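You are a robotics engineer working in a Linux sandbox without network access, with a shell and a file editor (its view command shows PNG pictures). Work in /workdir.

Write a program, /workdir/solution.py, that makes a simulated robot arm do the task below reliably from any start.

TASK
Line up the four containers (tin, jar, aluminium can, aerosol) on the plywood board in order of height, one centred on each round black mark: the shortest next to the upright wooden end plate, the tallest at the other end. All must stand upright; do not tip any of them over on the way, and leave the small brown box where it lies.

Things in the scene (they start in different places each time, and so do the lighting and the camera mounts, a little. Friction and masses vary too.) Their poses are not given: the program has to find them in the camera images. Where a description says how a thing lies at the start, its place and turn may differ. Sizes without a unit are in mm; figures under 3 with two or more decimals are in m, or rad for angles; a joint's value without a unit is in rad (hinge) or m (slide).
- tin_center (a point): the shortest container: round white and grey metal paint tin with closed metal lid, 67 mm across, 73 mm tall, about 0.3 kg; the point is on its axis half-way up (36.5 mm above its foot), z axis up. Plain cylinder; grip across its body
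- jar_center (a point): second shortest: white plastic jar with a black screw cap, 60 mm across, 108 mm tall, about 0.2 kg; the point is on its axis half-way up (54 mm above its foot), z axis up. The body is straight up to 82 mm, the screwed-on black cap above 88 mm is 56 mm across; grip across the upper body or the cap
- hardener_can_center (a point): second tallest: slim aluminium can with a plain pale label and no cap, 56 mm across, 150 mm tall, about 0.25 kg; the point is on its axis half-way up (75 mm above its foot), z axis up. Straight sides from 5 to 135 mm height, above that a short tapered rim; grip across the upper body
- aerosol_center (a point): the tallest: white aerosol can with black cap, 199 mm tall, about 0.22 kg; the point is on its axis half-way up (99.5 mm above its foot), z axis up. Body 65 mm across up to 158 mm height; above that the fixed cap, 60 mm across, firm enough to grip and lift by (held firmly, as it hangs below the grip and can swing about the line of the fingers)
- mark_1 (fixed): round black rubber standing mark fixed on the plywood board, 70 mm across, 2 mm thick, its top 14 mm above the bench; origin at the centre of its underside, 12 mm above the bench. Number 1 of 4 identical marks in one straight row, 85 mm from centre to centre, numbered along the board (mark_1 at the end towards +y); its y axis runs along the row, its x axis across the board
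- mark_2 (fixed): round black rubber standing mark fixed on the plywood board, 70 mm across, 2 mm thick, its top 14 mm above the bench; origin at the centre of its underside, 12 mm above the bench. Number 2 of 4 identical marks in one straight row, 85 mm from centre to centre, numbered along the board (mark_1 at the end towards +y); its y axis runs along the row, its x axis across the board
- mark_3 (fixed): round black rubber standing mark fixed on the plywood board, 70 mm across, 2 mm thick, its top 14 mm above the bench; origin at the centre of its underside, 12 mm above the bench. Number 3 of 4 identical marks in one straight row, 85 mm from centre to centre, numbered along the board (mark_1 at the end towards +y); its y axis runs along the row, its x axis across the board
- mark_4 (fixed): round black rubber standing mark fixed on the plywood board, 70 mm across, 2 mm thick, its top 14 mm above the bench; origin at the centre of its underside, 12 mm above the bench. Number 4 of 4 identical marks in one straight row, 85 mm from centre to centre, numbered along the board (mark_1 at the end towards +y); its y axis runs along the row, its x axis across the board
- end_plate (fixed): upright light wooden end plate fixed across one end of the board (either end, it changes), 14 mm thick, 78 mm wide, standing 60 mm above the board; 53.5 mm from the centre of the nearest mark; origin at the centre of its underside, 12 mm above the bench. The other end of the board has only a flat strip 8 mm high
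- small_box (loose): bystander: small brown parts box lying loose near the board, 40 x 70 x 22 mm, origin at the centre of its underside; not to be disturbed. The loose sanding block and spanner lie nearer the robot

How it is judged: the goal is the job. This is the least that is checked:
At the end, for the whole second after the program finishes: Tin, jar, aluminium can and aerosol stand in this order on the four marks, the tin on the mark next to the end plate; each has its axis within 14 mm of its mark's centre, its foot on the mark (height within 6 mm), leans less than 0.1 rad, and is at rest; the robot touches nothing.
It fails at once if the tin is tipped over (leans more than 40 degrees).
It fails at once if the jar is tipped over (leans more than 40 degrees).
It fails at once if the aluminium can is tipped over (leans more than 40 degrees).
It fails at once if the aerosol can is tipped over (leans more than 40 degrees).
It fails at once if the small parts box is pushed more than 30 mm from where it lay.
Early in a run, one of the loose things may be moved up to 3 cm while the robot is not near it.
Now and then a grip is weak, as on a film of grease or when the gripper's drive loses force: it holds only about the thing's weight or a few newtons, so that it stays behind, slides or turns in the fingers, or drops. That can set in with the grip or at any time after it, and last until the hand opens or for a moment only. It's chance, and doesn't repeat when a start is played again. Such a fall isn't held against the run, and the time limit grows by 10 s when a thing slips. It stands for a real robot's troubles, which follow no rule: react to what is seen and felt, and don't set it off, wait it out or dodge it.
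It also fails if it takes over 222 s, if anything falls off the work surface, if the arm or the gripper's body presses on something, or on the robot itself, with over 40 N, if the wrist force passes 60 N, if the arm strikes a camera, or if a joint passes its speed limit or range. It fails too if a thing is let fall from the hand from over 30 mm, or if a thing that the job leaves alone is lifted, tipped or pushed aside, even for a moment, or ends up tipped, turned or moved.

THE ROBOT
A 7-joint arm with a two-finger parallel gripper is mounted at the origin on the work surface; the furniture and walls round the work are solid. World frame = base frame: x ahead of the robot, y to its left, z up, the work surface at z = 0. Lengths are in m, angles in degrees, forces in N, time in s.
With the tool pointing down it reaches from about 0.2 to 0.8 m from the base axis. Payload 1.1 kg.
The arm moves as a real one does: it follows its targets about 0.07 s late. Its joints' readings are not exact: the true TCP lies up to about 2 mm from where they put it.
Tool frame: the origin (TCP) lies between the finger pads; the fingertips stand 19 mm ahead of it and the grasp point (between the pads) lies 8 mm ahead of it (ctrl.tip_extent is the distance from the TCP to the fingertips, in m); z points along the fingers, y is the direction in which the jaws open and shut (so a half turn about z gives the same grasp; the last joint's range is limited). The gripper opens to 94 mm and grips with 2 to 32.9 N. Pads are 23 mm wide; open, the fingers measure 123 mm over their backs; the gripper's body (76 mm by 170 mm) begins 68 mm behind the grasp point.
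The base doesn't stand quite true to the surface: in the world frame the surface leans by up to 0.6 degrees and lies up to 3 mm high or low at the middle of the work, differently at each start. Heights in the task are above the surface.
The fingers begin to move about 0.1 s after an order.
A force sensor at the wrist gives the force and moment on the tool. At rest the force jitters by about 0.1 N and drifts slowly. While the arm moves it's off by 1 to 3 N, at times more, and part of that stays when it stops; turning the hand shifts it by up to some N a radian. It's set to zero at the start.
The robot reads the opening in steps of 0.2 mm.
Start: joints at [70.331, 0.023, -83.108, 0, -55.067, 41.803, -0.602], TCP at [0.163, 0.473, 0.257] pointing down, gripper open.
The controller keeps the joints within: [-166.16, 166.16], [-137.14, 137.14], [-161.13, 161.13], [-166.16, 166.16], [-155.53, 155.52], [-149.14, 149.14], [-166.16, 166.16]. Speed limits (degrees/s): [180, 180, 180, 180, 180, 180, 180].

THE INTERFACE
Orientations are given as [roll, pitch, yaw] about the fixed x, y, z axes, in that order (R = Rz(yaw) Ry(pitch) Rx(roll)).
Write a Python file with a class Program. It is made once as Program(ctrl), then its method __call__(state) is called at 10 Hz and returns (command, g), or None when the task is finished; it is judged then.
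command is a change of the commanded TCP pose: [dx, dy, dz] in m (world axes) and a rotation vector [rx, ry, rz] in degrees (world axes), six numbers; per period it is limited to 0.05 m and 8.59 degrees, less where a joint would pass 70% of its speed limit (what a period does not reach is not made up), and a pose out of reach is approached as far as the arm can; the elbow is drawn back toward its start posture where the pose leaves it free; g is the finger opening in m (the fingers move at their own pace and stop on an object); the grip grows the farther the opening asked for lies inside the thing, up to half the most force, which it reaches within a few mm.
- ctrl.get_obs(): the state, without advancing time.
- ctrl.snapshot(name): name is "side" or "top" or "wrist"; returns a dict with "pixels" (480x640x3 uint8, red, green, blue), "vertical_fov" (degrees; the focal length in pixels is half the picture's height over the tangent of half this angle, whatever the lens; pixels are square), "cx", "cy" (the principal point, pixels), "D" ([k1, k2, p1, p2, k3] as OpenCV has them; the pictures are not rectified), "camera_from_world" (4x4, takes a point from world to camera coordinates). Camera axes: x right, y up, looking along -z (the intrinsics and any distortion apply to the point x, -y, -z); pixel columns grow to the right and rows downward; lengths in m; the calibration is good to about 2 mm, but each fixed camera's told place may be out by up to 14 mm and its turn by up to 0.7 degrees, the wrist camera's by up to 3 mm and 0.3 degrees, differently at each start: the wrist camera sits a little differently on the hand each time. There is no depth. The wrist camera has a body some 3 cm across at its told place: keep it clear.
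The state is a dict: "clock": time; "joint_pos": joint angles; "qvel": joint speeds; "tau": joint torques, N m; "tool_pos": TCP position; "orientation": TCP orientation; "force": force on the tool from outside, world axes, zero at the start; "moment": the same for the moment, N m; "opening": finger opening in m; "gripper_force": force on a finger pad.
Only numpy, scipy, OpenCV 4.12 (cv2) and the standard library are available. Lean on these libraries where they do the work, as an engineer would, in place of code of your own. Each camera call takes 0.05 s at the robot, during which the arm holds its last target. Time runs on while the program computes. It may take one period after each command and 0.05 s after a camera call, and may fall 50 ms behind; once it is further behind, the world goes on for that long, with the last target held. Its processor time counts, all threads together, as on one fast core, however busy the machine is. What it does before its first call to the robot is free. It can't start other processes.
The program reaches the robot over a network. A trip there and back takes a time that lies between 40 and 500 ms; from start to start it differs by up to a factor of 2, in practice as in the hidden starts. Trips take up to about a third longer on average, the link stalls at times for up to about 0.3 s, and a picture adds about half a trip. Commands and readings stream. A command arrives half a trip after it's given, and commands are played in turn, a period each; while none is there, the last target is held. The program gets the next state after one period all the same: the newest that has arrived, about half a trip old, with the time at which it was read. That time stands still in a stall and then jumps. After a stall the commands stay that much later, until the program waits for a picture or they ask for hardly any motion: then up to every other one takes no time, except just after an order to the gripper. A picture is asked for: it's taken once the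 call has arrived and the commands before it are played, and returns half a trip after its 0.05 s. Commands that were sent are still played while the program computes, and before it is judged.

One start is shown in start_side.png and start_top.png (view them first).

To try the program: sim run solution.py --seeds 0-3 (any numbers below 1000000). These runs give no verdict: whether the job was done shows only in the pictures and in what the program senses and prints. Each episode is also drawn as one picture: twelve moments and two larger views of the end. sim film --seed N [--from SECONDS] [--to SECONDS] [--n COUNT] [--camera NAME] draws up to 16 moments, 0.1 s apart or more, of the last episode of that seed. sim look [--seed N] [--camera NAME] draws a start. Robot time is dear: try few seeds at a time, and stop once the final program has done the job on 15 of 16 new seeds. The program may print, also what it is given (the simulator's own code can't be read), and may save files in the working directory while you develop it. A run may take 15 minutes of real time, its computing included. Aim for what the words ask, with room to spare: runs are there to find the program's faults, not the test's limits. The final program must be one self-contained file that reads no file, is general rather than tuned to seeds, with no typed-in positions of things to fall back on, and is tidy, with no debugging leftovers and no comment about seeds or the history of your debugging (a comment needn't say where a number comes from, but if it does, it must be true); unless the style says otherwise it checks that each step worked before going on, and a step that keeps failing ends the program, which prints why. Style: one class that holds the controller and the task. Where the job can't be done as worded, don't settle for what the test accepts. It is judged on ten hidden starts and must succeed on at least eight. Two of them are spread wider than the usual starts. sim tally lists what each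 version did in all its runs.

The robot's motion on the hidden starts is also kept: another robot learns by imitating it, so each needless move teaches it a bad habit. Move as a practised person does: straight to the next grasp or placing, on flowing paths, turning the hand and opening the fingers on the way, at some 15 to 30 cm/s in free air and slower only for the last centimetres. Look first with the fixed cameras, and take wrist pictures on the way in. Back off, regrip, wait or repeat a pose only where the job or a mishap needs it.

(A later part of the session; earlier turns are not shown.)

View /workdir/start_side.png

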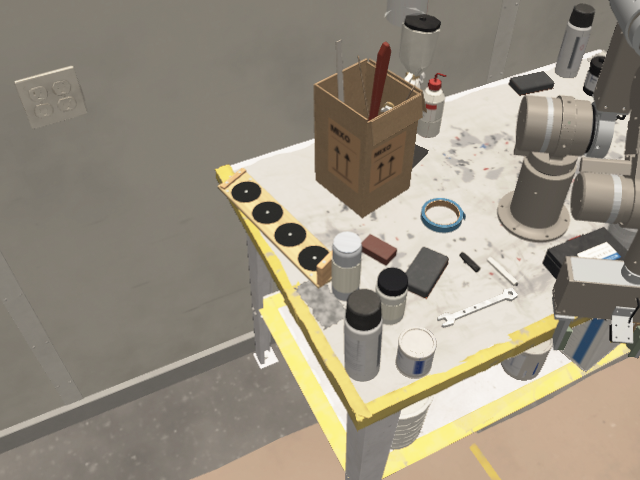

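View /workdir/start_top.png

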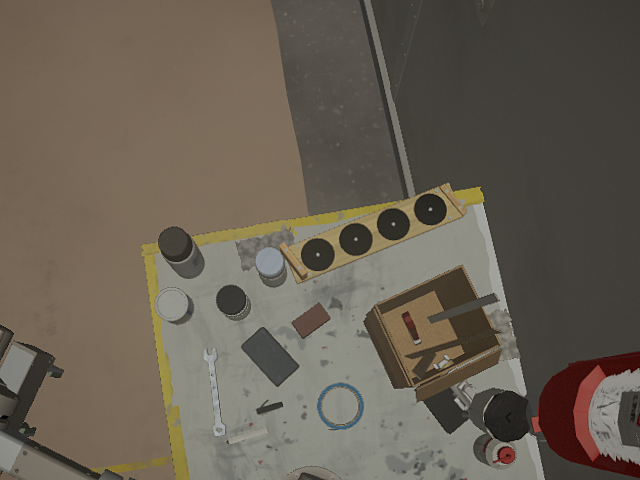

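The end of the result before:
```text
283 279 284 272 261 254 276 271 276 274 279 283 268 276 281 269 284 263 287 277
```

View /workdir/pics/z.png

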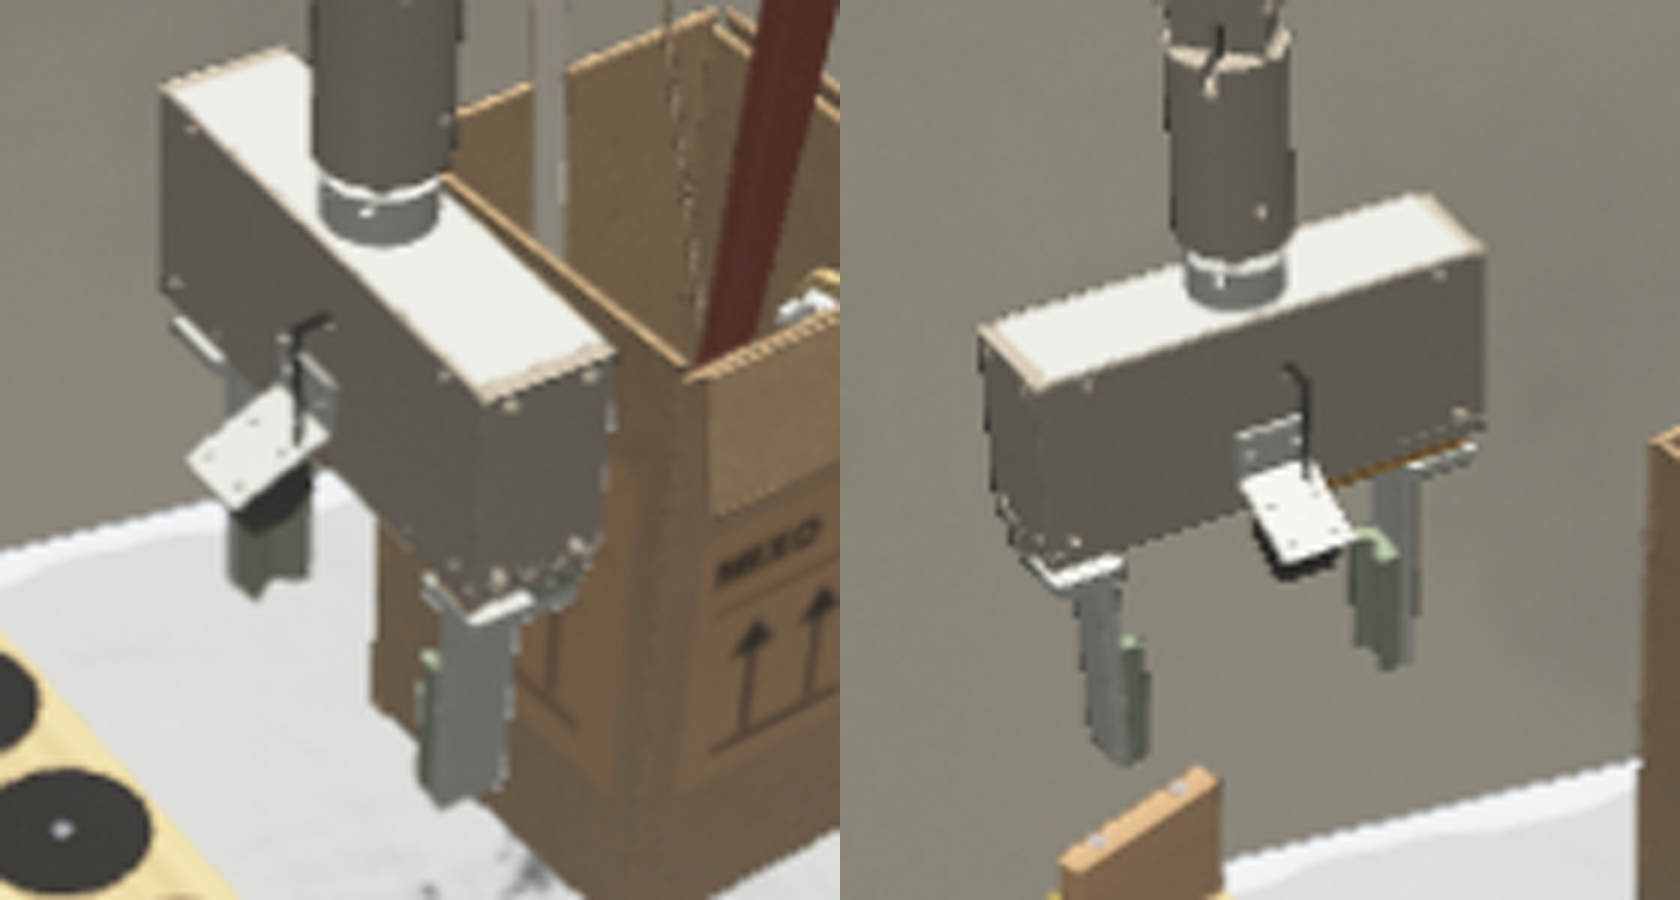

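```bash
cd /workdir; cat > dev/per.py <<'E'
import itertools
from types import SimpleNamespace as Record
import cv2
import numpy as np
from scipy import ndimage, optimize

SHAPES = {
 "tin": Record(height=.073, radius=.0335, top=.0335, dark=False, walls=[(0,.073,.0335)], rims=[(0,.0335)]),
 "jar": Record(height=.108, radius=.030, top=.028, dark=True, walls=[(0,.082,.030),(.088,.108,.028)], rims=[(0,.030),(.088,.028)]),
 "can": Record(height=.150, radius=.028, top=.0255, dark=False, walls=[(0,.135,.028)], rims=[(0.002,.028),(.135,.028)]),
 "aerosol": Record(height=.199, radius=.0325, top=.029, dark=True, walls=[(0,.158,.0325),(.162,.197,.030)], rims=[(0,.0325),(.162,.030)]),
}
MARK_Z=.014; MARK_R=.035; PITCH=.085

def view(shot, wrist=False):
    f = 240/np.tan(np.radians(shot["vertical_fov"]/2))
    pose = np.diag([1.,-1,-1,1])@shot["camera_from_world"]
    rgb = shot["pixels"]
    img = cv2.GaussianBlur(np.sqrt(rgb.astype(np.float32))*16,(0,0),.7)
    gx = cv2.Scharr(img,-1,1,0,scale=1/32); gy=cv2.Scharr(img,-1,0,1,scale=1/32)
    m=np.full((1,3),1/3)
    xx,yy,xy=(cv2.transform(a,m) for a in (gx*gx,gy*gy,gx*gy))
    norm=xx+yy+3.**2
    edges=cv2.GaussianBlur(np.dstack([(xx-yy)/norm,2*xy/norm]),(0,0),1.2 if wrist else .6)
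    return Record(rgb=rgb,grey=cv2.cvtColor(rgb,cv2.COLOR_RGB2GRAY),edges=edges,R=pose[:3,:3],t=pose[:3,3],eye=np.linalg.inv(pose)[:3,3],
       K=np.array([[f,0,shot["cx"]],[0,f,shot["cy"]],[0,0,1]]),D=np.asarray(shot["D"],float),rows=250 if wrist else 479)

def project(v,P):
    c=P@v.R.T+v.t
    n=c[...,:2]/c[...,2:]
    r2=np.minimum((n*n).sum(-1,keepdims=True),1.5)
    return n*(1+r2*(v.D[0]+r2*(v.D[1]+r2*v.D[4])))*v.K[0,0]+v.K[:2,2]

def unproject(v,px,z):
    n=cv2.undistortPoints(np.asarray(px,float).reshape(-1,1,2),v.K,v.D).reshape(-1,2)
    rays=np.c_[n,np.ones(len(n))]@v.R
    return (v.eye+rays*((z-v.eye[2])/rays[:,2:]))[:,:2]

def sample(img,px):
    return cv2.remap(img,px.astype(np.float32),None,cv2.INTER_LINEAR)

def support(v,P,T,W=1.):
    px=project(v,P); d=project(v,P+1e-3*T)-px
    e=sample(v.edges,px)
    s=-(e[...,0]*(d[...,0]**2-d[...,1]**2)+e[...,1]*2*d[...,0]*d[...,1])/((d*d).sum(-1)+1e-12)
    seen=W*((px>0)&(px<(639,v.rows))).all(-1)
    return (s*seen).sum(1)/np.maximum(seen.sum(1),.3*P.shape[1])

def outline(v,shape,feet):
    to=v.eye[:2]-feet[:,:2]
    az=np.arctan2(to[:,1],to[:,0])[:,None]; dist=np.linalg.norm(to,axis=1)[:,None]
    P,T,W=[],[],[]
    def add(a,r,z,upright,w):
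        c,s,z=np.broadcast_arrays(np.cos(a),np.sin(a),z)
        P.append(feet[:,None]+np.stack([r*c,r*s,z],-1))
        T.append(np.stack([0*c,0*c,0*c+1] if upright else [-s,c,0*c],-1)); W.append(w+0*c)
    add(az+np.linspace(0,2*np.pi,32,endpoint=False),shape.top,shape.height,False,1)
    for z,r in shape.rims:
        half=np.arccos(np.minimum(r/dist,1))
        add(az+half*np.linspace(-1,1,14),r,z,False,half/1.3)
    for z0,z1,r in shape.walls:
        half=np.arccos(np.minimum(r/dist,1))
        n=int((z1-z0)/.02)+1
        for s in(-1,1): add(az+s*half,r,z0+(z1-z0)*(np.arange(n)+.5)/n,True,half/1.3)
    return np.concatenate(P,1),np.concatenate(T,1),np.concatenate(W,1)

def fit(v,shape,foot,reach,step):
    for reach,step in((reach,step),(step,step/4)):
        g=np.arange(-reach,reach+step/2,step)
        feet=foot+np.stack(np.meshgrid(g,g,[0.]),-1).reshape(-1,3)
        s=support(v,*outline(v,shape,feet))
        foot=feet[s.argmax()]
    return foot,s.max()

def discs(v,radius):
    n=int(radius)+3
    y,x=np.mgrid[-n:n+1,-n:n+1]
    ring=np.exp(-((np.hypot(x,y)-radius)/.8)**2); ring/=ring.sum(); a=2*np.arctan2(y,x)
    return cv2.filter2D(v.edges[...,0],-1,ring*np.cos(a))+cv2.filter2D(v.edges[...,1],-1,ring*np.sin(a))

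def peaks(r,n):
    yx=np.argwhere((r==cv2.dilate(r,np.ones((15,15))))&(r>.15))
    return yx[np.argsort(-r[tuple(yx.T)])[:n],::-1].astype(float)

def row(pose):
    x,y,z,a=np.moveaxis(np.asarray(pose)[...,None],-2,0)
    k=(np.arange(4)-1.5)*PITCH
    return np.stack([x+k*np.cos(a),y+k*np.sin(a),z+0*k],-1)
def row_support(v,poses):
    a=np.linspace(0,2*np.pi,32,endpoint=False)
    ring=np.c_[np.cos(a),np.sin(a),0*a]
    P=(row(poses)[:,:,None]+MARK_R*ring).reshape(len(poses),-1,3)
    return support(v,P,np.tile(np.c_[-ring[:,1],ring[:,0],0*a],(4,1)))
def find_row(v):
    rad=v.K[0,0]*MARK_R/v.eye[2]
    c=unproject(v,peaks(discs(v,rad),20),MARK_Z)
    poses=[]
    for p,q in itertools.permutations(c,2):
        d=q-p; L=np.linalg.norm(d); k=round(L/PITCH)
        if d[1]<0 and 1<=k<=3 and abs(L-k*PITCH)<.008:
            for i in range(4-k): poses.append([*((p+q)/2+d/L*PITCH*(1.5-i-k/2)),MARK_Z,np.arctan2(d[1],d[0])])
    poses=np.array(poses); s=row_support(v,poses)
    return poses[s.argmax()],s.max()
def fit_row(v,pose,reach,step,turn):
    for reach,step,turn in ((reach,step,turn),(step,step/4,turn/4)):
        g=np.arange(-reach,reach+step/2,step)
        poses=pose+np.stack(np.meshgrid(g,g,[0.],[-turn,0,turn]),-1).reshape(-1,4)
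        s=row_support(v,poses); pose=poses[s.argmax()]
    return pose,s.max()

def plate_support(v,pose,end):
    a=pose[3]; u=np.array([np.cos(a),np.sin(a),0]); 
    c=pose[:3]+end*u*(1.5*PITCH+.0535)+[0,0,.058]
    out=[]
    sk=a+np.radians(np.arange(-30,31,3))
    n=np.c_[np.cos(sk),np.sin(sk),0*sk][:,None]; w=np.c_[-np.sin(sk),np.cos(sk),0*sk][:,None]
    k=np.linspace(-.033,.033,10)[:,None]; up=np.array([0,0,1.])
    h=np.linspace(-.04,-.005,5)[:,None]
    P=np.concatenate([c+k*w+.007*n,c+k*w-.007*n,c+.039*w+h*up,c-.039*w+h*up],1)
    T=np.concatenate([w+0*k,w+0*k,up+0*h+0*w,up+0*h+0*w],1)
    hsv=cv2.cvtColor(v.rgb,cv2.COLOR_RGB2HSV)
    face=np.concatenate([c+k*.7*w[10]-z*up for z in(.003,.012,.02)])[None]
    H=sample(hsv,project(v,face))[0]
    s=support(v,P,T)
    return round(float(s.max()),2),int(s.argmax()*3-30),np.median(H,0).astype(int).tolist()

def find_all(v,marks):
    cand={}
    for name,sh in SHAPES.items():
        px=peaks(discs(v,v.K[0,0]*sh.top/(v.eye[2]-sh.height)),25)
        xy=unproject(v,px,sh.height)
        L=[]
        for p,q in zip(xy,px.astype(int)):
            if not .2<np.hypot(*p)<.8 or np.linalg.norm(marks[:,:2]-p,axis=1).min()<.055: continue
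            f,s=fit(v,sh,np.r_[p,0],.002,.002)
            L.append((round(s,2),f.round(3),int(np.median(v.grey[max(q[1]-6,0):q[1]+7,max(q[0]-6,0):q[0]+7]))))
        cand[name]=sorted(L,key=lambda a:-a[0])
    return cand
E
cat > dev/t1.py <<'E'
import sys,pickle,time;sys.path.insert(0,'dev')
from per import *
np.set_printoptions(precision=3,suppress=True)
ims=[]
for i in range(20):
    d=pickle.load(open(f'data/s{i}.pkl','rb'));t=time.process_time()
    v=view(d['top']);w=view(d['side'])
    p,s=find_row(v);p,s=fit_row(v,p,.002,.002,.01);ps,ss=fit_row(w,p,.045,.004,.02)
    print(i,p,round(s,2),ps-p,round(ss,2),'| near',plate_support(v,p,-1),plate_support(w,ps,-1),'far',plate_support(v,p,1),plate_support(w,ps,1))
    c=find_all(v,row(p))
    print('     ',' '.join(f"{n}:"+','.join(f"{a[0]:.2f}/{a[2]}" for a in L[:3]) for n,L in c.items()),round(time.process_time()-t,2))
E
python3 dev/t1.py
cat > dev/t2.py <<'E'
import sys,pickle,time;sys.path.insert(0,'dev')
from per import *
np.set_printoptions(precision=4,suppress=True)
S,L=pickle.load(open('data/fly.pkl','rb'))
d=pickle.load(open(f'data/s4.pkl','rb'));v=view(d['top']);p,s=find_row(v);c=find_all(v,row(p));ims=[]
for k,sn in enumerate(S):
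    w=view(sn['wrist'],True);im=cv2.resize(w.rgb[:280],None,fx=1.5,fy=1.5)
    q,s=fit_row(w,p,.04,.003,.02);print(k,'row',q,round(s,2))
    for n,sh in SHAPES.items():
        f,s=fit(w,sh,c[n][0][1],.05,.0025)
        if s>.25:
            print('   ',n,f,f-c[n][0][1],round(s,2))
            for u in project(w,outline(w,sh,f[None])[0])[0]: cv2.circle(im,tuple(((u+.5)*1.5).astype(int)),1,(255,0,0),-1)
    if k in(0,1,4,5): ims.append(im)
cv2.imwrite('pics/z.png',np.vstack([np.hstack(ims[:2]),np.hstack(ims[2:])])[...,::-1])
E
python3 dev/t2.py
```

View /workdir/pics/z.png

```text
0 [ 0.566 -0.118  0.014 -1.11 ] 0.96 [-0.012  0.02   0.     0.02 ] 0.83 | near (0.54, 24, [16, 111, 160]) (0.26, 0, [21, 27, 82]) far (0.09, 3, [25, 159, 169]) (0.0, -6, [23, 23, 146])
      tin:0.84/150,0.70/62,0.57/41 jar:0.89/41,0.72/62,0.69/184 can:0.81/184,0.78/40,0.51/62 aerosol:0.73/150,0.70/62,0.47/174 0.31
1 [ 0.55  -0.071  0.014 -1.097] 0.95 [ 0.007 -0.021  0.     0.   ] 0.96 | near (0.26, 30, [21, 111, 168]) (0.01, 24, [23, 28, 161]) far (0.69, 15, [20, 113, 168]) (0.62, 12, [16, 116, 150])
      tin:0.79/61,0.46/161,0.42/156 jar:0.77/61,0.75/29,0.72/156 can:0.80/156,0.66/29,0.63/61 aerosol:0.76/150,0.65/61,0.40/67 0.29
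2 [ 0.568 -0.114  0.014 -1.118] 0.96 [0.007 0.024 0.    0.015] 0.87 | near (0.59, 24, [18, 107, 161]) (0.51, 12, [16, 111, 137]) far (0.1, 9, [26, 155, 167]) (-0.02, 6, [24, 25, 161])
      tin:0.85/148,0.64/59,0.49/158 jar:0.81/38,0.71/157,0.69/59 can:0.82/157,0.68/38,0.56/59 aerosol:0.72/148,0.69/59,0.42/158 0.3
3 [ 0.556 -0.131  0.014 -1.031] 0.96 [-0.001  0.004  0.    -0.015] 0.96 | near (0.22, 27, [18, 97, 176]) (0.03, 27, [25, 14, 128]) far (0.77, 15, [17, 104, 162]) (0.64, 12, [16, 104, 132])
      tin:0.87/155,0.74/63,0.71/173 jar:0.88/54,0.75/63,0.75/171 can:0.81/171,0.72/54,0.59/63 aerosol:0.76/155,0.71/63,0.42/55 0.3
4 [ 0.551 -0.099  0.014 -1.124] 0.95 [ 0.015 -0.004  0.     0.015] 0.96 | near (0.33, 27, [18, 99, 157]) (-0.01, 27, [21, 25, 160]) far (0.63, 15, [18, 102, 152]) (0.62, 12, [16, 97, 161])
      tin:0.64/152,0.63/56,0.53/44 jar:0.87/43,0.64/161,0.62/56 can:0.80/43,0.74/161,0.50/56 aerosol:0.77/141,0.67/56,0.43/43 0.29
5 [ 0.559 -0.091  0.014 -1.091] 0.94 [0.006 0.009 0.    0.015] 0.95 | near (0.22, -15, [19, 89, 158]) (0.06, 21, [103, 15, 203]) far (0.64, 15, [19, 92, 149]) (0.53, 6, [17, 99, 161])
      tin:0.88/144,0.74/57,0.56/47 jar:0.77/46,0.72/58,0.72/158 can:0.77/158,0.63/45,0.61/58 aerosol:0.77/144,0.62/57,0.40/155 0.28
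6 [ 0.559 -0.117  0.014 -1.06 ] 0.95 [ 0.001  0.011  0.    -0.015] 0.86 | near (0.52, 24, [17, 94, 155]) (0.29, 9, [18, 68, 225]) far (0.08, 6, [26, 146, 149]) (0.02, 6, [30, 17, 122])
      tin:0.84/136,0.63/56,0.61/58 jar:0.87/55,0.62/57,0.60/149 can:0.74/149,0.72/55,0.50/137 aerosol:0.75/58,0.71/136,0.40/56 0.28
7 [ 0.557 -0.109  0.014 -1.055] 0.96 [0.002 0.009 0.    0.   ] 0.91 | near (0.47, 21, [18, 107, 165]) (0.67, 12, [16, 97, 213]) far (0.04, 30, [26, 154, 163]) (0.02, 12, [23, 23, 131])
      tin:0.87/144,0.80/58,0.55/52 jar:0.83/52,0.76/58,0.73/158 can:0.79/158,0.67/52,0.65/58 aerosol:0.76/144,0.70/58,0.41/127 0.27
8 [ 0.558 -0.091  0.014 -1.006] 0.96 [-0.008 -0.008  0.     0.005] 0.93 | near (0.54, 24, [17, 94, 171]) (0.66, 12, [19, 90, 231]) far (0.17, 24, [20, 54, 82]) (0.19, -30, [27, 123, 237])
      tin:0.86/145,0.71/58,0.68/157 jar:0.87/56,0.71/58,0.68/176 can:0.79/55,0.77/176,0.55/58 aerosol:0.74/145,0.70/58,0.44/56 0.28
9 [ 0.575 -0.113  0.014 -1.009] 0.96 [-0.007  0.026  0.     0.015] 0.92 | near (0.24, 27, [19, 93, 150]) (0.01, 30, [23, 35, 187]) far (0.74, 15, [16, 113, 147]) (0.48, 3, [16, 98, 198])
      tin:0.85/140,0.66/56,0.60/47 jar:0.88/46,0.66/55,0.62/151 can:0.74/46,0.71/151,0.50/55 aerosol:0.75/56,0.73/140,0.41/61 0.28
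10 [ 0.561 -0.115  0.014 -1.11 ] 0.95 [0.003 0.018 0.    0.015] 0.94 | near (0.31, 27, [19, 102, 190]) (0.0, 30, [19, 53, 173]) far (0.69, 18, [18, 111, 173]) (0.54, 9, [16, 105, 161])
      tin:0.84/159,0.74/76,0.66/52 jar:0.85/52,0.67/180,0.66/76 can:0.72/180,0.65/52,0.50/76 aerosol:0.75/76,0.72/159,0.43/52 0.28
11 [ 0.538 -0.105  0.014 -1.12 ] 0.95 [ 0.038 -0.004  0.     0.005] 0.96 | near (0.31, 27, [18, 105, 173]) (0.0, 30, [19, 42, 72]) far (0.68, 15, [17, 113, 153]) (0.62, 12, [15, 94, 122])
      tin:0.62/57,0.54/25,0.51/154 jar:0.90/25,0.66/57,0.65/159 can:0.82/25,0.76/160,0.53/57 aerosol:0.67/57,0.42/25,0.41/63 0.27
12 [ 0.556 -0.074  0.014 -1.105] 0.96 [ 0.007 -0.012  0.     0.005] 0.87 | near (0.21, 27, [17, 103, 150]) (0.2, -27, [19, 15, 90]) far (0.68, 18, [17, 106, 141]) (0.69, 15, [16, 103, 100])
      tin:0.87/141,0.66/57,0.59/45 jar:0.87/44,0.70/56,0.67/172 can:0.72/43,0.72/172,0.58/56 aerosol:0.78/141,0.64/57,0.43/44 0.28
13 [ 0.582 -0.079  0.014 -1.087] 0.95 [-0.028 -0.016  0.     0.005] 0.92 | near (0.52, 21, [18, 101, 163]) (0.58, 15, [17, 103, 200]) far (0.11, 30, [26, 40, 152]) (0.13, 3, [24, 23, 137])
      tin:0.84/143,0.63/58,0.63/152 jar:0.86/57,0.72/162,0.60/64 can:0.78/162,0.69/57,0.48/64 aerosol:0.73/143,0.70/65,0.43/58 0.29
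14 [ 0.562 -0.109  0.014 -1.087] 0.96 [ 0.015 -0.016  0.    -0.005] 0.97 | near (0.15, 27, [19, 101, 175]) (-0.01, 30, [19, 25, 114]) far (0.73, 15, [18, 111, 160]) (0.76, 12, [16, 110, 128])
      tin:0.86/161,0.70/67,0.51/41 jar:0.86/40,0.74/67,0.67/169 can:0.74/40,0.73/169,0.57/67 aerosol:0.74/161,0.67/67,0.44/41 0.28
15 [ 0.562 -0.084  0.014 -1.12 ] 0.94 [-0.005  0.009  0.     0.   ] 0.89 | near (0.46, 24, [18, 88, 150]) (0.65, 12, [17, 103, 146]) far (0.06, 30, [26, 112, 152]) (0.04, 6, [23, 29, 135])
      tin:0.83/144,0.52/69,0.50/68 jar:0.78/67,0.65/152,0.54/67 can:0.66/152,0.62/67,0.46/145 aerosol:0.72/144,0.71/68,0.39/153 0.28
16 [ 0.551 -0.122  0.014 -1.074] 0.95 [0.023 0.    0.    0.005] 0.93 | near (0.51, 18, [19, 99, 169]) (0.48, 12, [18, 100, 221]) far (0.08, 9, [27, 147, 169]) (0.02, 18, [21, 30, 121])
      tin:0.68/63,0.49/165,0.49/46 jar:0.77/46,0.68/161,0.65/63 can:0.80/161,0.66/45,0.50/63 aerosol:0.77/63,0.42/69,0.38/165 0.27
17 [ 0.547 -0.114  0.014 -1.074] 0.94 [ 0.01  -0.024  0.     0.005] 0.87 | near (0.27, 27, [18, 94, 142]) (0.21, -24, [60, 10, 227]) far (0.68, 15, [18, 106, 140]) (0.63, 9, [16, 120, 115])
      tin:0.83/62,0.56/61,0.49/54 jar:0.83/53,0.76/62,0.62/147 can:0.74/147,0.68/53,0.59/62 aerosol:0.77/62,0.38/144,0.37/61 0.28
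18 [ 0.56  -0.084  0.014 -1.118] 0.94 [-0.001  0.007  0.     0.005] 0.96 | near (0.26, -15, [19, 110, 164]) (0.04, 21, [19, 26, 141]) far (0.57, 18, [19, 113, 154]) (0.65, 12, [17, 107, 152])
      tin:0.87/148,0.78/60,0.51/35 jar:0.87/34,0.76/60,0.73/162 can:0.79/163,0.74/33,0.63/60 aerosol:0.79/148,0.70/60,0.43/34 0.28
19 [ 0.569 -0.113  0.014 -1.045] 0.95 [ 0.008 -0.01   0.     0.   ] 0.96 | near (0.3, 27, [17, 95, 148]) (-0.03, -30, [46, 11, 164]) far (0.69, 15, [17, 105, 149]) (0.68, 12, [16, 111, 113])
      tin:0.86/146,0.78/70,0.47/53 jar:0.76/53,0.70/70,0.67/163 can:0.70/163,0.65/53,0.62/70 aerosol:0.77/146,0.68/70,0.41/155 0.28
0 row [ 0.5077 -0.1418  0.014  -1.1562] 0.0
1 row [ 0.5077 -0.1418  0.014  -1.1562] 0.0
    tin [0.478  0.2134 0.    ] [ 0.01   -0.0056  0.    ] 0.66
    can [0.4325 0.1235 0.    ] [ 0.0125 -0.0025  0.    ] 0.26
2 row [ 0.5647 -0.1058  0.014  -1.1112] 0.91
    jar [0.4321 0.1214 0.    ] [ 0.0081 -0.0056  0.    ] 0.67
    can [0.4331 0.1185 0.    ] [ 0.0131 -0.0075  0.    ] 0.62
    aerosol [ 0.2131 -0.0391  0.    ] [ 0.0131 -0.0181  0.    ] 0.51
3 row [ 0.5639 -0.1058  0.014  -1.1062] 0.89
4 row [ 0.5654 -0.1058  0.014  -1.1062] 0.91
    tin [0.468 0.229 0.   ] [0.   0.01 0.  ] 0.67
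    jar [0.4321 0.122  0.    ] [ 0.0081 -0.005   0.    ] 0.79
    can [0.4344 0.121  0.    ] [ 0.0144 -0.005   0.    ] 0.6
5 row [ 0.5497 -0.0788  0.014  -1.1562] 0.07
    tin [0.4705 0.2296 0.    ] [0.0025 0.0106 0.    ] 0.53
    jar [0.4346 0.1226 0.    ] [ 0.0106 -0.0044  0.    ] 0.73
    can [0.4356 0.1241 0.    ] [ 0.0156 -0.0019  0.    ] 0.41
6 row [ 0.5654 -0.1051  0.014  -1.1062] 0.9
    aerosol [ 0.2069 -0.0535  0.    ] [ 0.0069 -0.0325  0.    ] 0.28
7 row [ 0.5654 -0.1051  0.014  -1.1162] 0.65
```

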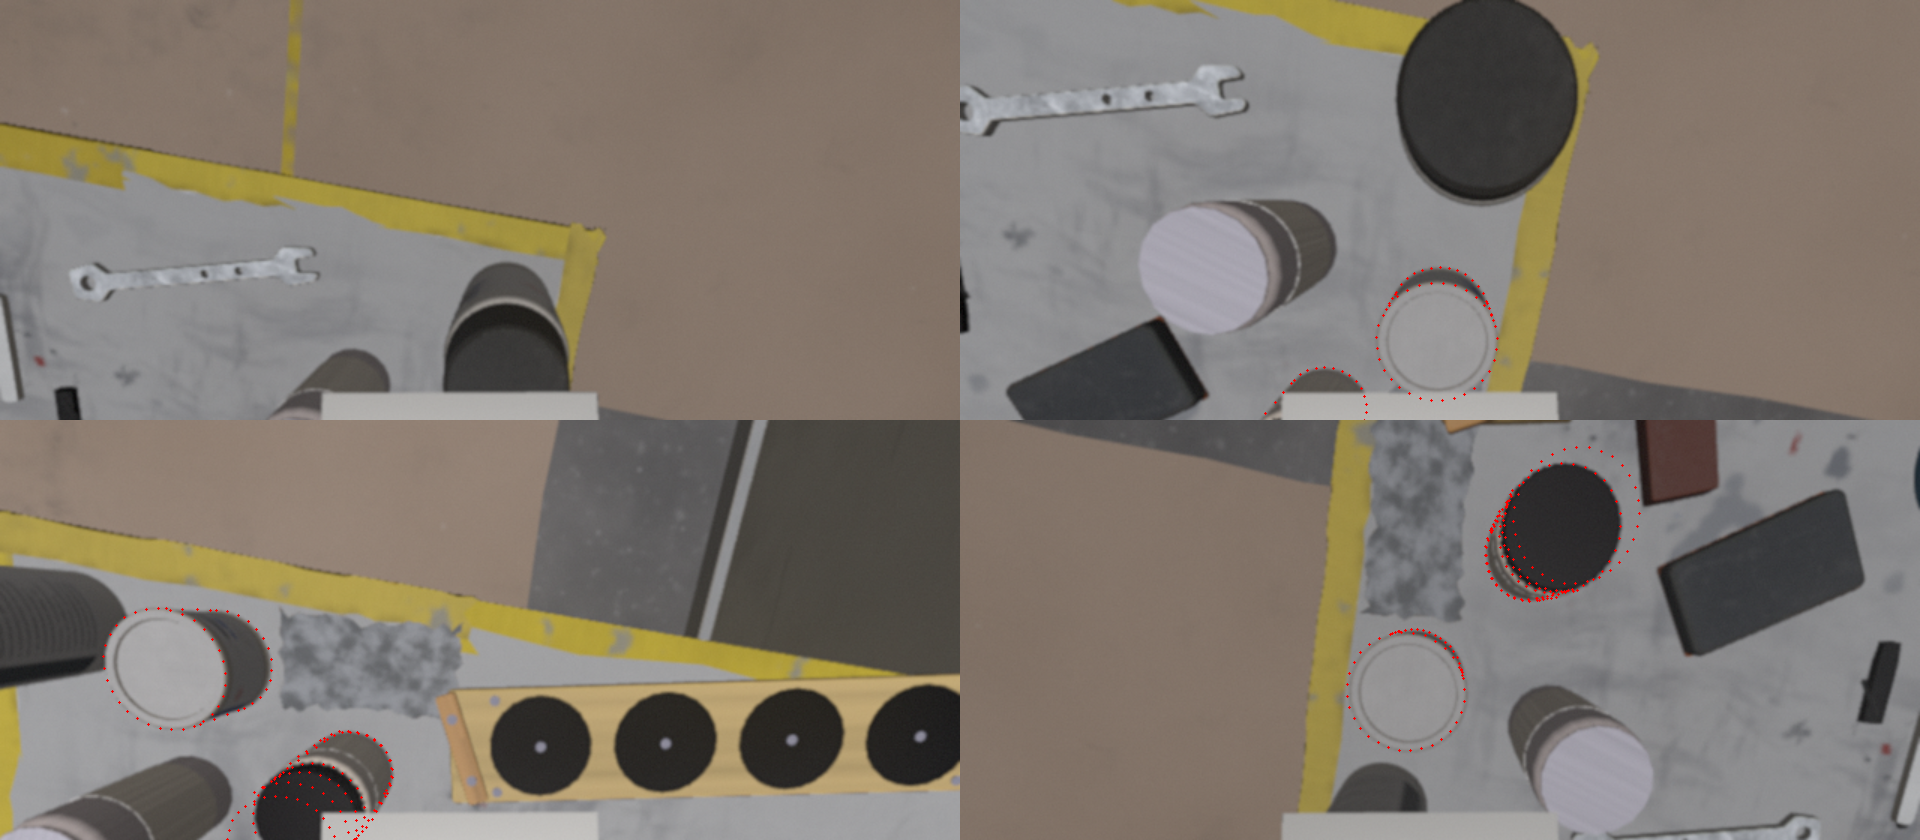

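```bash
cd /workdir; sed -i 's/norm=xx+yy+3.\*\*2/norm=xx+yy+C**2/; s/^MARK_Z=/C=3.\nMARK_Z=/' dev/per.py; cat > dev/t3.py <<'E'
import sys,pickle,time;sys.path.insert(0,'dev')
import per
from per import *
np.set_printoptions(precision=3,suppress=True)
per.C=float(sys.argv[1])
ims=[]
for i in range(20):
    d=pickle.load(open(f'data/s{i}.pkl','rb'));t=time.process_time()
    v=view(d['top']);w=view(d['side'])
    p,s=find_row(v);p,s=fit_row(v,p,.002,.002,.01);ps,ss=fit_row(w,p,.045,.004,.02)
    c=find_all(v,row(p)); out=''
    for n,L in c.items():
        L=[(a[0],fit(w,SHAPES[n],a[1]+(ps-p)[:3],.012,.003),a[1]) for a in L if (a[2]<100)==SHAPES[n].dark]
        L.sort(key=lambda a:-a[0]-a[1][1])
        out+=f"{n}:"+' '.join(f"{a[0]:.2f}+{a[1][1]:.2f}" for a in L[:3])+str(((L[0][1][0]-L[0][2]-(ps-p)[:3])[:2]*1000).round().astype(int))+'  '
        for k,(u,f) in enumerate(((v,L[0][2]),(w,L[0][1][0]))):
            for q in project(u,outline(u,SHAPES[n],f[None])[0])[0]: u.rgb[int(q[1]+.5),int(q[0]+.5)]={'tin':(255,0,0),'jar':(0,255,0),'can':(0,0,255),'aerosol':(255,0,255)}[n]
    print(i,out)
    ims.append(cv2.resize(np.hstack([v.rgb[190:390,110:310],w.rgb[220:420,260:460]]),None,fx=1.2,fy=1.2))
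cv2.imwrite('pics/z.png',np.vstack([np.hstack(ims[i:i+4]) for i in range(0,20,4)])[...,::-1])
E
python3 dev/t3.py 3;python3 dev/t3.py 1.5
```

View /workdir/pics/z.png

```text
0 tin:0.84+0.18 0.48+0.36 0.40+0.28[ 8 -8]  jar:0.89+0.80 0.50+0.60 0.72+0.27[ -2 -14]  can:0.81+0.73 0.42+0.19 0.46+0.15[ -3 -13]  aerosol:0.70+0.67 0.39+0.32 0.39+0.28[ 1 -5]  
1 tin:0.46+0.48 0.42+0.34 0.25+0.25[6 8]  jar:0.75+0.80 0.47+0.58 0.77+0.27[1 2]  can:0.80+0.68 0.53+0.15 0.39+0.23[1 1]  aerosol:0.65+0.62 0.38+0.42 0.33+0.23[1 4]  
2 tin:0.85+0.32 0.49+0.43 0.47+0.20[  2 -15]  jar:0.81+0.65 0.53+0.47 0.69+0.22[-2 -8]  can:0.82+0.67 0.51+0.15 0.41+0.09[ -2 -14]  aerosol:0.69+0.76 0.33+0.64 0.36+0.29[ 2 -7]  
3 tin:0.71+0.71 0.87+0.32 0.52+0.30[2 2]  jar:0.88+0.89 0.45+0.62 0.75+0.28[4 5]  can:0.81+0.74 0.39+0.39 0.35+0.29[2 4]  aerosol:0.71+0.78 0.40+0.25 0.42+0.21[ 5 12]  
4 tin:0.64+0.43 0.47+0.12 0.22+0.29[-5 -3]  jar:0.87+0.63 0.42+0.61 0.62+0.26[-4 -4]  can:0.74+0.60 0.35+0.60 0.29+0.41[-6 -7]  aerosol:0.67+0.79 0.37+0.24 0.43+0.15[-5  2]  
5 tin:0.88+0.29 0.38+0.30 0.44+0.21[ -9 -15]  jar:0.77+0.85 0.72+0.41 0.57+0.52[-8 -6]  can:0.77+0.77 0.35+0.76 0.30+0.40[-9 -8]  aerosol:0.62+0.63 0.37+0.42 0.36+0.38[-1 -2]  
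6 tin:0.84+0.30 0.47+0.54 0.42+0.28[-9 -8]  jar:0.87+0.87 0.47+0.59 0.62+0.17[5 0]  can:0.74+0.77 0.50+0.17 0.26+0.38[ 3 -3]  aerosol:0.75+0.79 0.40+0.31 0.32+0.32[8 8]  
7 tin:0.87+0.31 0.45+0.61 0.43+0.38[ -8 -13]  jar:0.83+0.78 0.76+0.37 0.41+0.58[ 0 -3]  can:0.79+0.76 0.36+0.35 0.45+0.16[-1 -4]  aerosol:0.70+0.71 0.35+0.23 0.25+0.32[4 1]  
8 tin:0.68+0.66 0.86+0.31 0.48+0.37[0 1]  jar:0.87+0.38 0.64+0.55 0.71+0.26[-2  1]  can:0.77+0.79 0.39+0.77 0.39+0.16[-1 -2]  aerosol:0.70+0.75 0.37+0.28 0.44+0.14[2 5]  
9 tin:0.85+0.19 0.47+0.21 0.34+0.07[ 4 -6]  jar:0.88+0.79 0.61+0.53 0.66+0.40[ -2 -14]  can:0.71+0.47 0.37+0.47 0.49+0.15[ -1 -12]  aerosol:0.75+0.55 0.40+0.27 0.32+0.29[ 2 -5]  
10 tin:0.84+0.27 0.39+0.48 0.44+0.19[-11 -15]  jar:0.85+0.82 0.50+0.54 0.66+0.19[-5 -7]  can:0.72+0.69 0.49+0.15 0.35+0.22[-3 -8]  aerosol:0.75+0.59 0.30+0.45 0.43+0.20[-2 -4]  
11 tin:0.51+0.15 0.36+0.24 0.32+0.23[2 8]  jar:0.90+0.49 0.58+0.52 0.66+0.29[-2  1]  can:0.76+0.51 0.25+0.41 0.48+0.14[-5  0]  aerosol:0.67+0.65 0.29+0.32 0.32+0.22[-3  7]  
12 tin:0.87+0.31 0.41+0.59 0.29+0.47[ -9 -15]  jar:0.87+0.88 0.48+0.52 0.70+0.29[-5  2]  can:0.72+0.81 0.34+0.81 0.27+0.39[-5  0]  aerosol:0.64+0.63 0.43+0.37 0.33+0.23[0 7]  
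13 tin:0.63+0.74 0.84+0.29 0.47+0.23[-1 -3]  jar:0.86+0.47 0.39+0.54 0.60+0.32[-2 -4]  can:0.78+0.72 0.36+0.43 0.32+0.39[ 0 -4]  aerosol:0.70+0.76 0.31+0.32 0.43+0.16[4 3]  
14 tin:0.86+0.32 0.39+0.70 0.31+0.31[ -5 -12]  jar:0.86+0.82 0.74+0.35 0.48+0.48[2 0]  can:0.73+0.80 0.54+0.17 0.41+0.17[2 0]  aerosol:0.67+0.76 0.44+0.27 0.31+0.34[5 5]  
15 tin:0.83+0.31 0.42+0.48 0.35+0.24[ -2 -13]  jar:0.78+0.60 0.51+0.49 0.54+0.45[ 0 -6]  can:0.66+0.61 0.35+0.38 0.35+0.31[ 2 -4]  aerosol:0.71+0.67 0.32+0.24 0.32+0.14[4 1]  
16 tin:0.49+0.45 0.42+0.30 0.25+0.16[7 3]  jar:0.77+0.75 0.55+0.50 0.65+0.34[-1 -1]  can:0.80+0.77 0.42+0.30 0.30+0.39[-2  0]  aerosol:0.77+0.78 0.32+0.23 0.23+0.29[0 7]  
17 tin:0.43+0.64 0.44+0.10 0.24+0.23[-1 12]  jar:0.83+0.84 0.48+0.59 0.76+0.25[-5  2]  can:0.74+0.60 0.51+0.17 0.37+0.25[-5 -1]  aerosol:0.77+0.72 0.37+0.61 0.36+0.36[-3  3]  
18 tin:0.49+0.79 0.87+0.31 0.42+0.23[8 8]  jar:0.87+0.75 0.76+0.43 0.62+0.56[-2 -2]  can:0.79+0.83 0.44+0.26 0.29+0.34[-4 -2]  aerosol:0.70+0.65 0.43+0.26 0.26+0.25[1 4]  
19 tin:0.86+0.32 0.39+0.65 0.27+0.34[ -7 -13]  jar:0.76+0.83 0.70+0.42 0.49+0.60[-2 -2]  can:0.70+0.81 0.50+0.17 0.33+0.31[ 0 -2]  aerosol:0.68+0.69 0.30+0.24 0.28+0.25[6 4]  
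0 tin:0.90+0.28 0.72+0.43 0.44+0.31[  1 -15]  jar:0.92+0.85 0.56+0.64 0.76+0.29[ -2 -13]  can:0.87+0.80 0.48+0.21 0.50+0.17[ -3 -12]  aerosol:0.73+0.72 0.41+0.34 0.42+0.30[ 1 -4]  
1 tin:0.52+0.54 0.47+0.34 0.27+0.27[6 8]  jar:0.77+0.83 0.51+0.62 0.80+0.29[0 1]  can:0.85+0.74 0.44+0.26 0.39+0.16[1 2]  aerosol:0.70+0.66 0.42+0.46 0.39+0.23[1 4]  
2 tin:0.91+0.34 0.55+0.51 0.52+0.23[  1 -15]  jar:0.84+0.69 0.59+0.53 0.72+0.25[-2 -8]  can:0.87+0.74 0.55+0.17 0.46+0.09[ -2 -14]  aerosol:0.72+0.81 0.36+0.61 0.38+0.33[ 2 -7]  
3 tin:0.76+0.75 0.92+0.34 0.58+0.32[3 2]  jar:0.90+0.92 0.50+0.66 0.79+0.33[4 5]  can:0.86+0.80 0.38+0.32 0.50+0.18[2 4]  aerosol:0.75+0.82 0.47+0.26 0.42+0.27[ 5 12]  
4 tin:0.71+0.46 0.56+0.13 0.23+0.32[-5 -3]  jar:0.89+0.69 0.47+0.64 0.67+0.33[-3 -3]  can:0.81+0.63 0.40+0.63 0.32+0.43[-5 -6]  aerosol:0.71+0.83 0.41+0.24 0.47+0.17[-4  4]  
5 tin:0.93+0.31 0.56+0.33 0.51+0.22[ -3 -15]  jar:0.79+0.87 0.76+0.44 0.64+0.54[-8 -6]  can:0.83+0.84 0.38+0.84 0.32+0.42[-8 -8]  aerosol:0.65+0.67 0.40+0.45 0.40+0.41[-1 -2]  
6 tin:0.91+0.33 0.58+0.60 0.50+0.28[-5 -7]  jar:0.90+0.90 0.55+0.63 0.47+0.40[5 2]  can:0.79+0.81 0.29+0.40 0.44+0.20[ 3 -3]  aerosol:0.81+0.84 0.45+0.37 0.35+0.36[8 8]  
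7 tin:0.92+0.33 0.51+0.66 0.49+0.42[ -8 -13]  jar:0.86+0.82 0.81+0.41 0.44+0.62[ 0 -4]  can:0.84+0.84 0.43+0.40 0.49+0.18[-1 -4]  aerosol:0.72+0.76 0.40+0.24 0.40+0.22[3 1]  
8 tin:0.73+0.71 0.92+0.33 0.57+0.39[2 2]  jar:0.90+0.40 0.70+0.59 0.76+0.31[-2  1]  can:0.82+0.86 0.45+0.21 0.40+0.22[ 0 -2]  aerosol:0.74+0.81 0.40+0.33 0.49+0.15[3 5]  
9 tin:0.92+0.21 0.53+0.24 0.37+0.11[ 4 -6]  jar:0.90+0.85 0.67+0.58 0.70+0.43[ -2 -13]  can:0.79+0.51 0.41+0.51 0.53+0.17[ -1 -12]  aerosol:0.80+0.61 0.43+0.30 0.35+0.33[ 2 -5]  
10 tin:0.90+0.31 0.45+0.52 0.54+0.19[ -7 -15]  jar:0.89+0.88 0.56+0.59 0.72+0.22[-5 -8]  can:0.81+0.79 0.42+0.26 0.37+0.17[-3 -8]  aerosol:0.81+0.68 0.34+0.48 0.48+0.24[-2 -5]  
11 tin:0.58+0.19 0.39+0.30 0.45+0.22[2 8]  jar:0.92+0.53 0.63+0.57 0.71+0.31[-2  2]  can:0.80+0.61 0.28+0.43 0.50+0.20[-5  0]  aerosol:0.71+0.72 0.31+0.33 0.46+0.12[-3  7]  
12 tin:0.92+0.34 0.46+0.64 0.58+0.49[ -9 -15]  jar:0.90+0.91 0.55+0.56 0.76+0.34[-5  1]  can:0.77+0.85 0.38+0.85 0.30+0.41[-5  1]  aerosol:0.69+0.68 0.50+0.43 0.35+0.26[0 6]  
13 tin:0.70+0.79 0.91+0.31 0.55+0.23[-1 -2]  jar:0.89+0.48 0.44+0.57 0.66+0.35[-2 -4]  can:0.85+0.79 0.41+0.48 0.39+0.43[ 0 -4]  aerosol:0.76+0.80 0.35+0.34 0.47+0.19[4 2]  
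14 tin:0.91+0.34 0.45+0.74 0.39+0.32[ -5 -14]  jar:0.89+0.86 0.79+0.38 0.54+0.52[2 0]  can:0.80+0.86 0.39+0.23 0.40+0.22[1 0]  aerosol:0.74+0.82 0.52+0.29 0.35+0.36[3 3]  
15 tin:0.91+0.33 0.51+0.54 0.36+0.24[ -5 -10]  jar:0.82+0.62 0.58+0.53 0.61+0.48[ 1 -6]  can:0.74+0.64 0.41+0.42 0.43+0.33[ 2 -4]  aerosol:0.76+0.71 0.34+0.26 0.35+0.16[5 2]  
16 tin:0.57+0.49 0.49+0.32 0.35+0.12[8 3]  jar:0.79+0.78 0.61+0.53 0.47+0.60[-2 -1]  can:0.84+0.82 0.47+0.31 0.33+0.40[-2  0]  aerosol:0.81+0.82 0.25+0.36 0.33+0.25[2 9]  
17 tin:0.50+0.71 0.52+0.09 0.26+0.25[-1 14]  jar:0.87+0.87 0.83+0.32 0.53+0.62[-5  2]  can:0.80+0.65 0.42+0.32 0.23+0.49[-5  0]  aerosol:0.83+0.78 0.42+0.62 0.40+0.40[-3  4]  
18 tin:0.56+0.83 0.93+0.33 0.48+0.24[8 8]  jar:0.90+0.77 0.68+0.60 0.80+0.46[-2 -2]  can:0.84+0.87 0.52+0.31 0.32+0.35[-3 -2]  aerosol:0.75+0.69 0.48+0.30 0.31+0.26[1 4]  
19 tin:0.93+0.34 0.43+0.71 0.53+0.30[ -7 -13]  jar:0.80+0.86 0.77+0.44 0.56+0.63[-2 -3]  can:0.79+0.86 0.40+0.36 0.55+0.19[ 0 -2]  aerosol:0.72+0.73 0.31+0.26 0.32+0.25[4 4]
```

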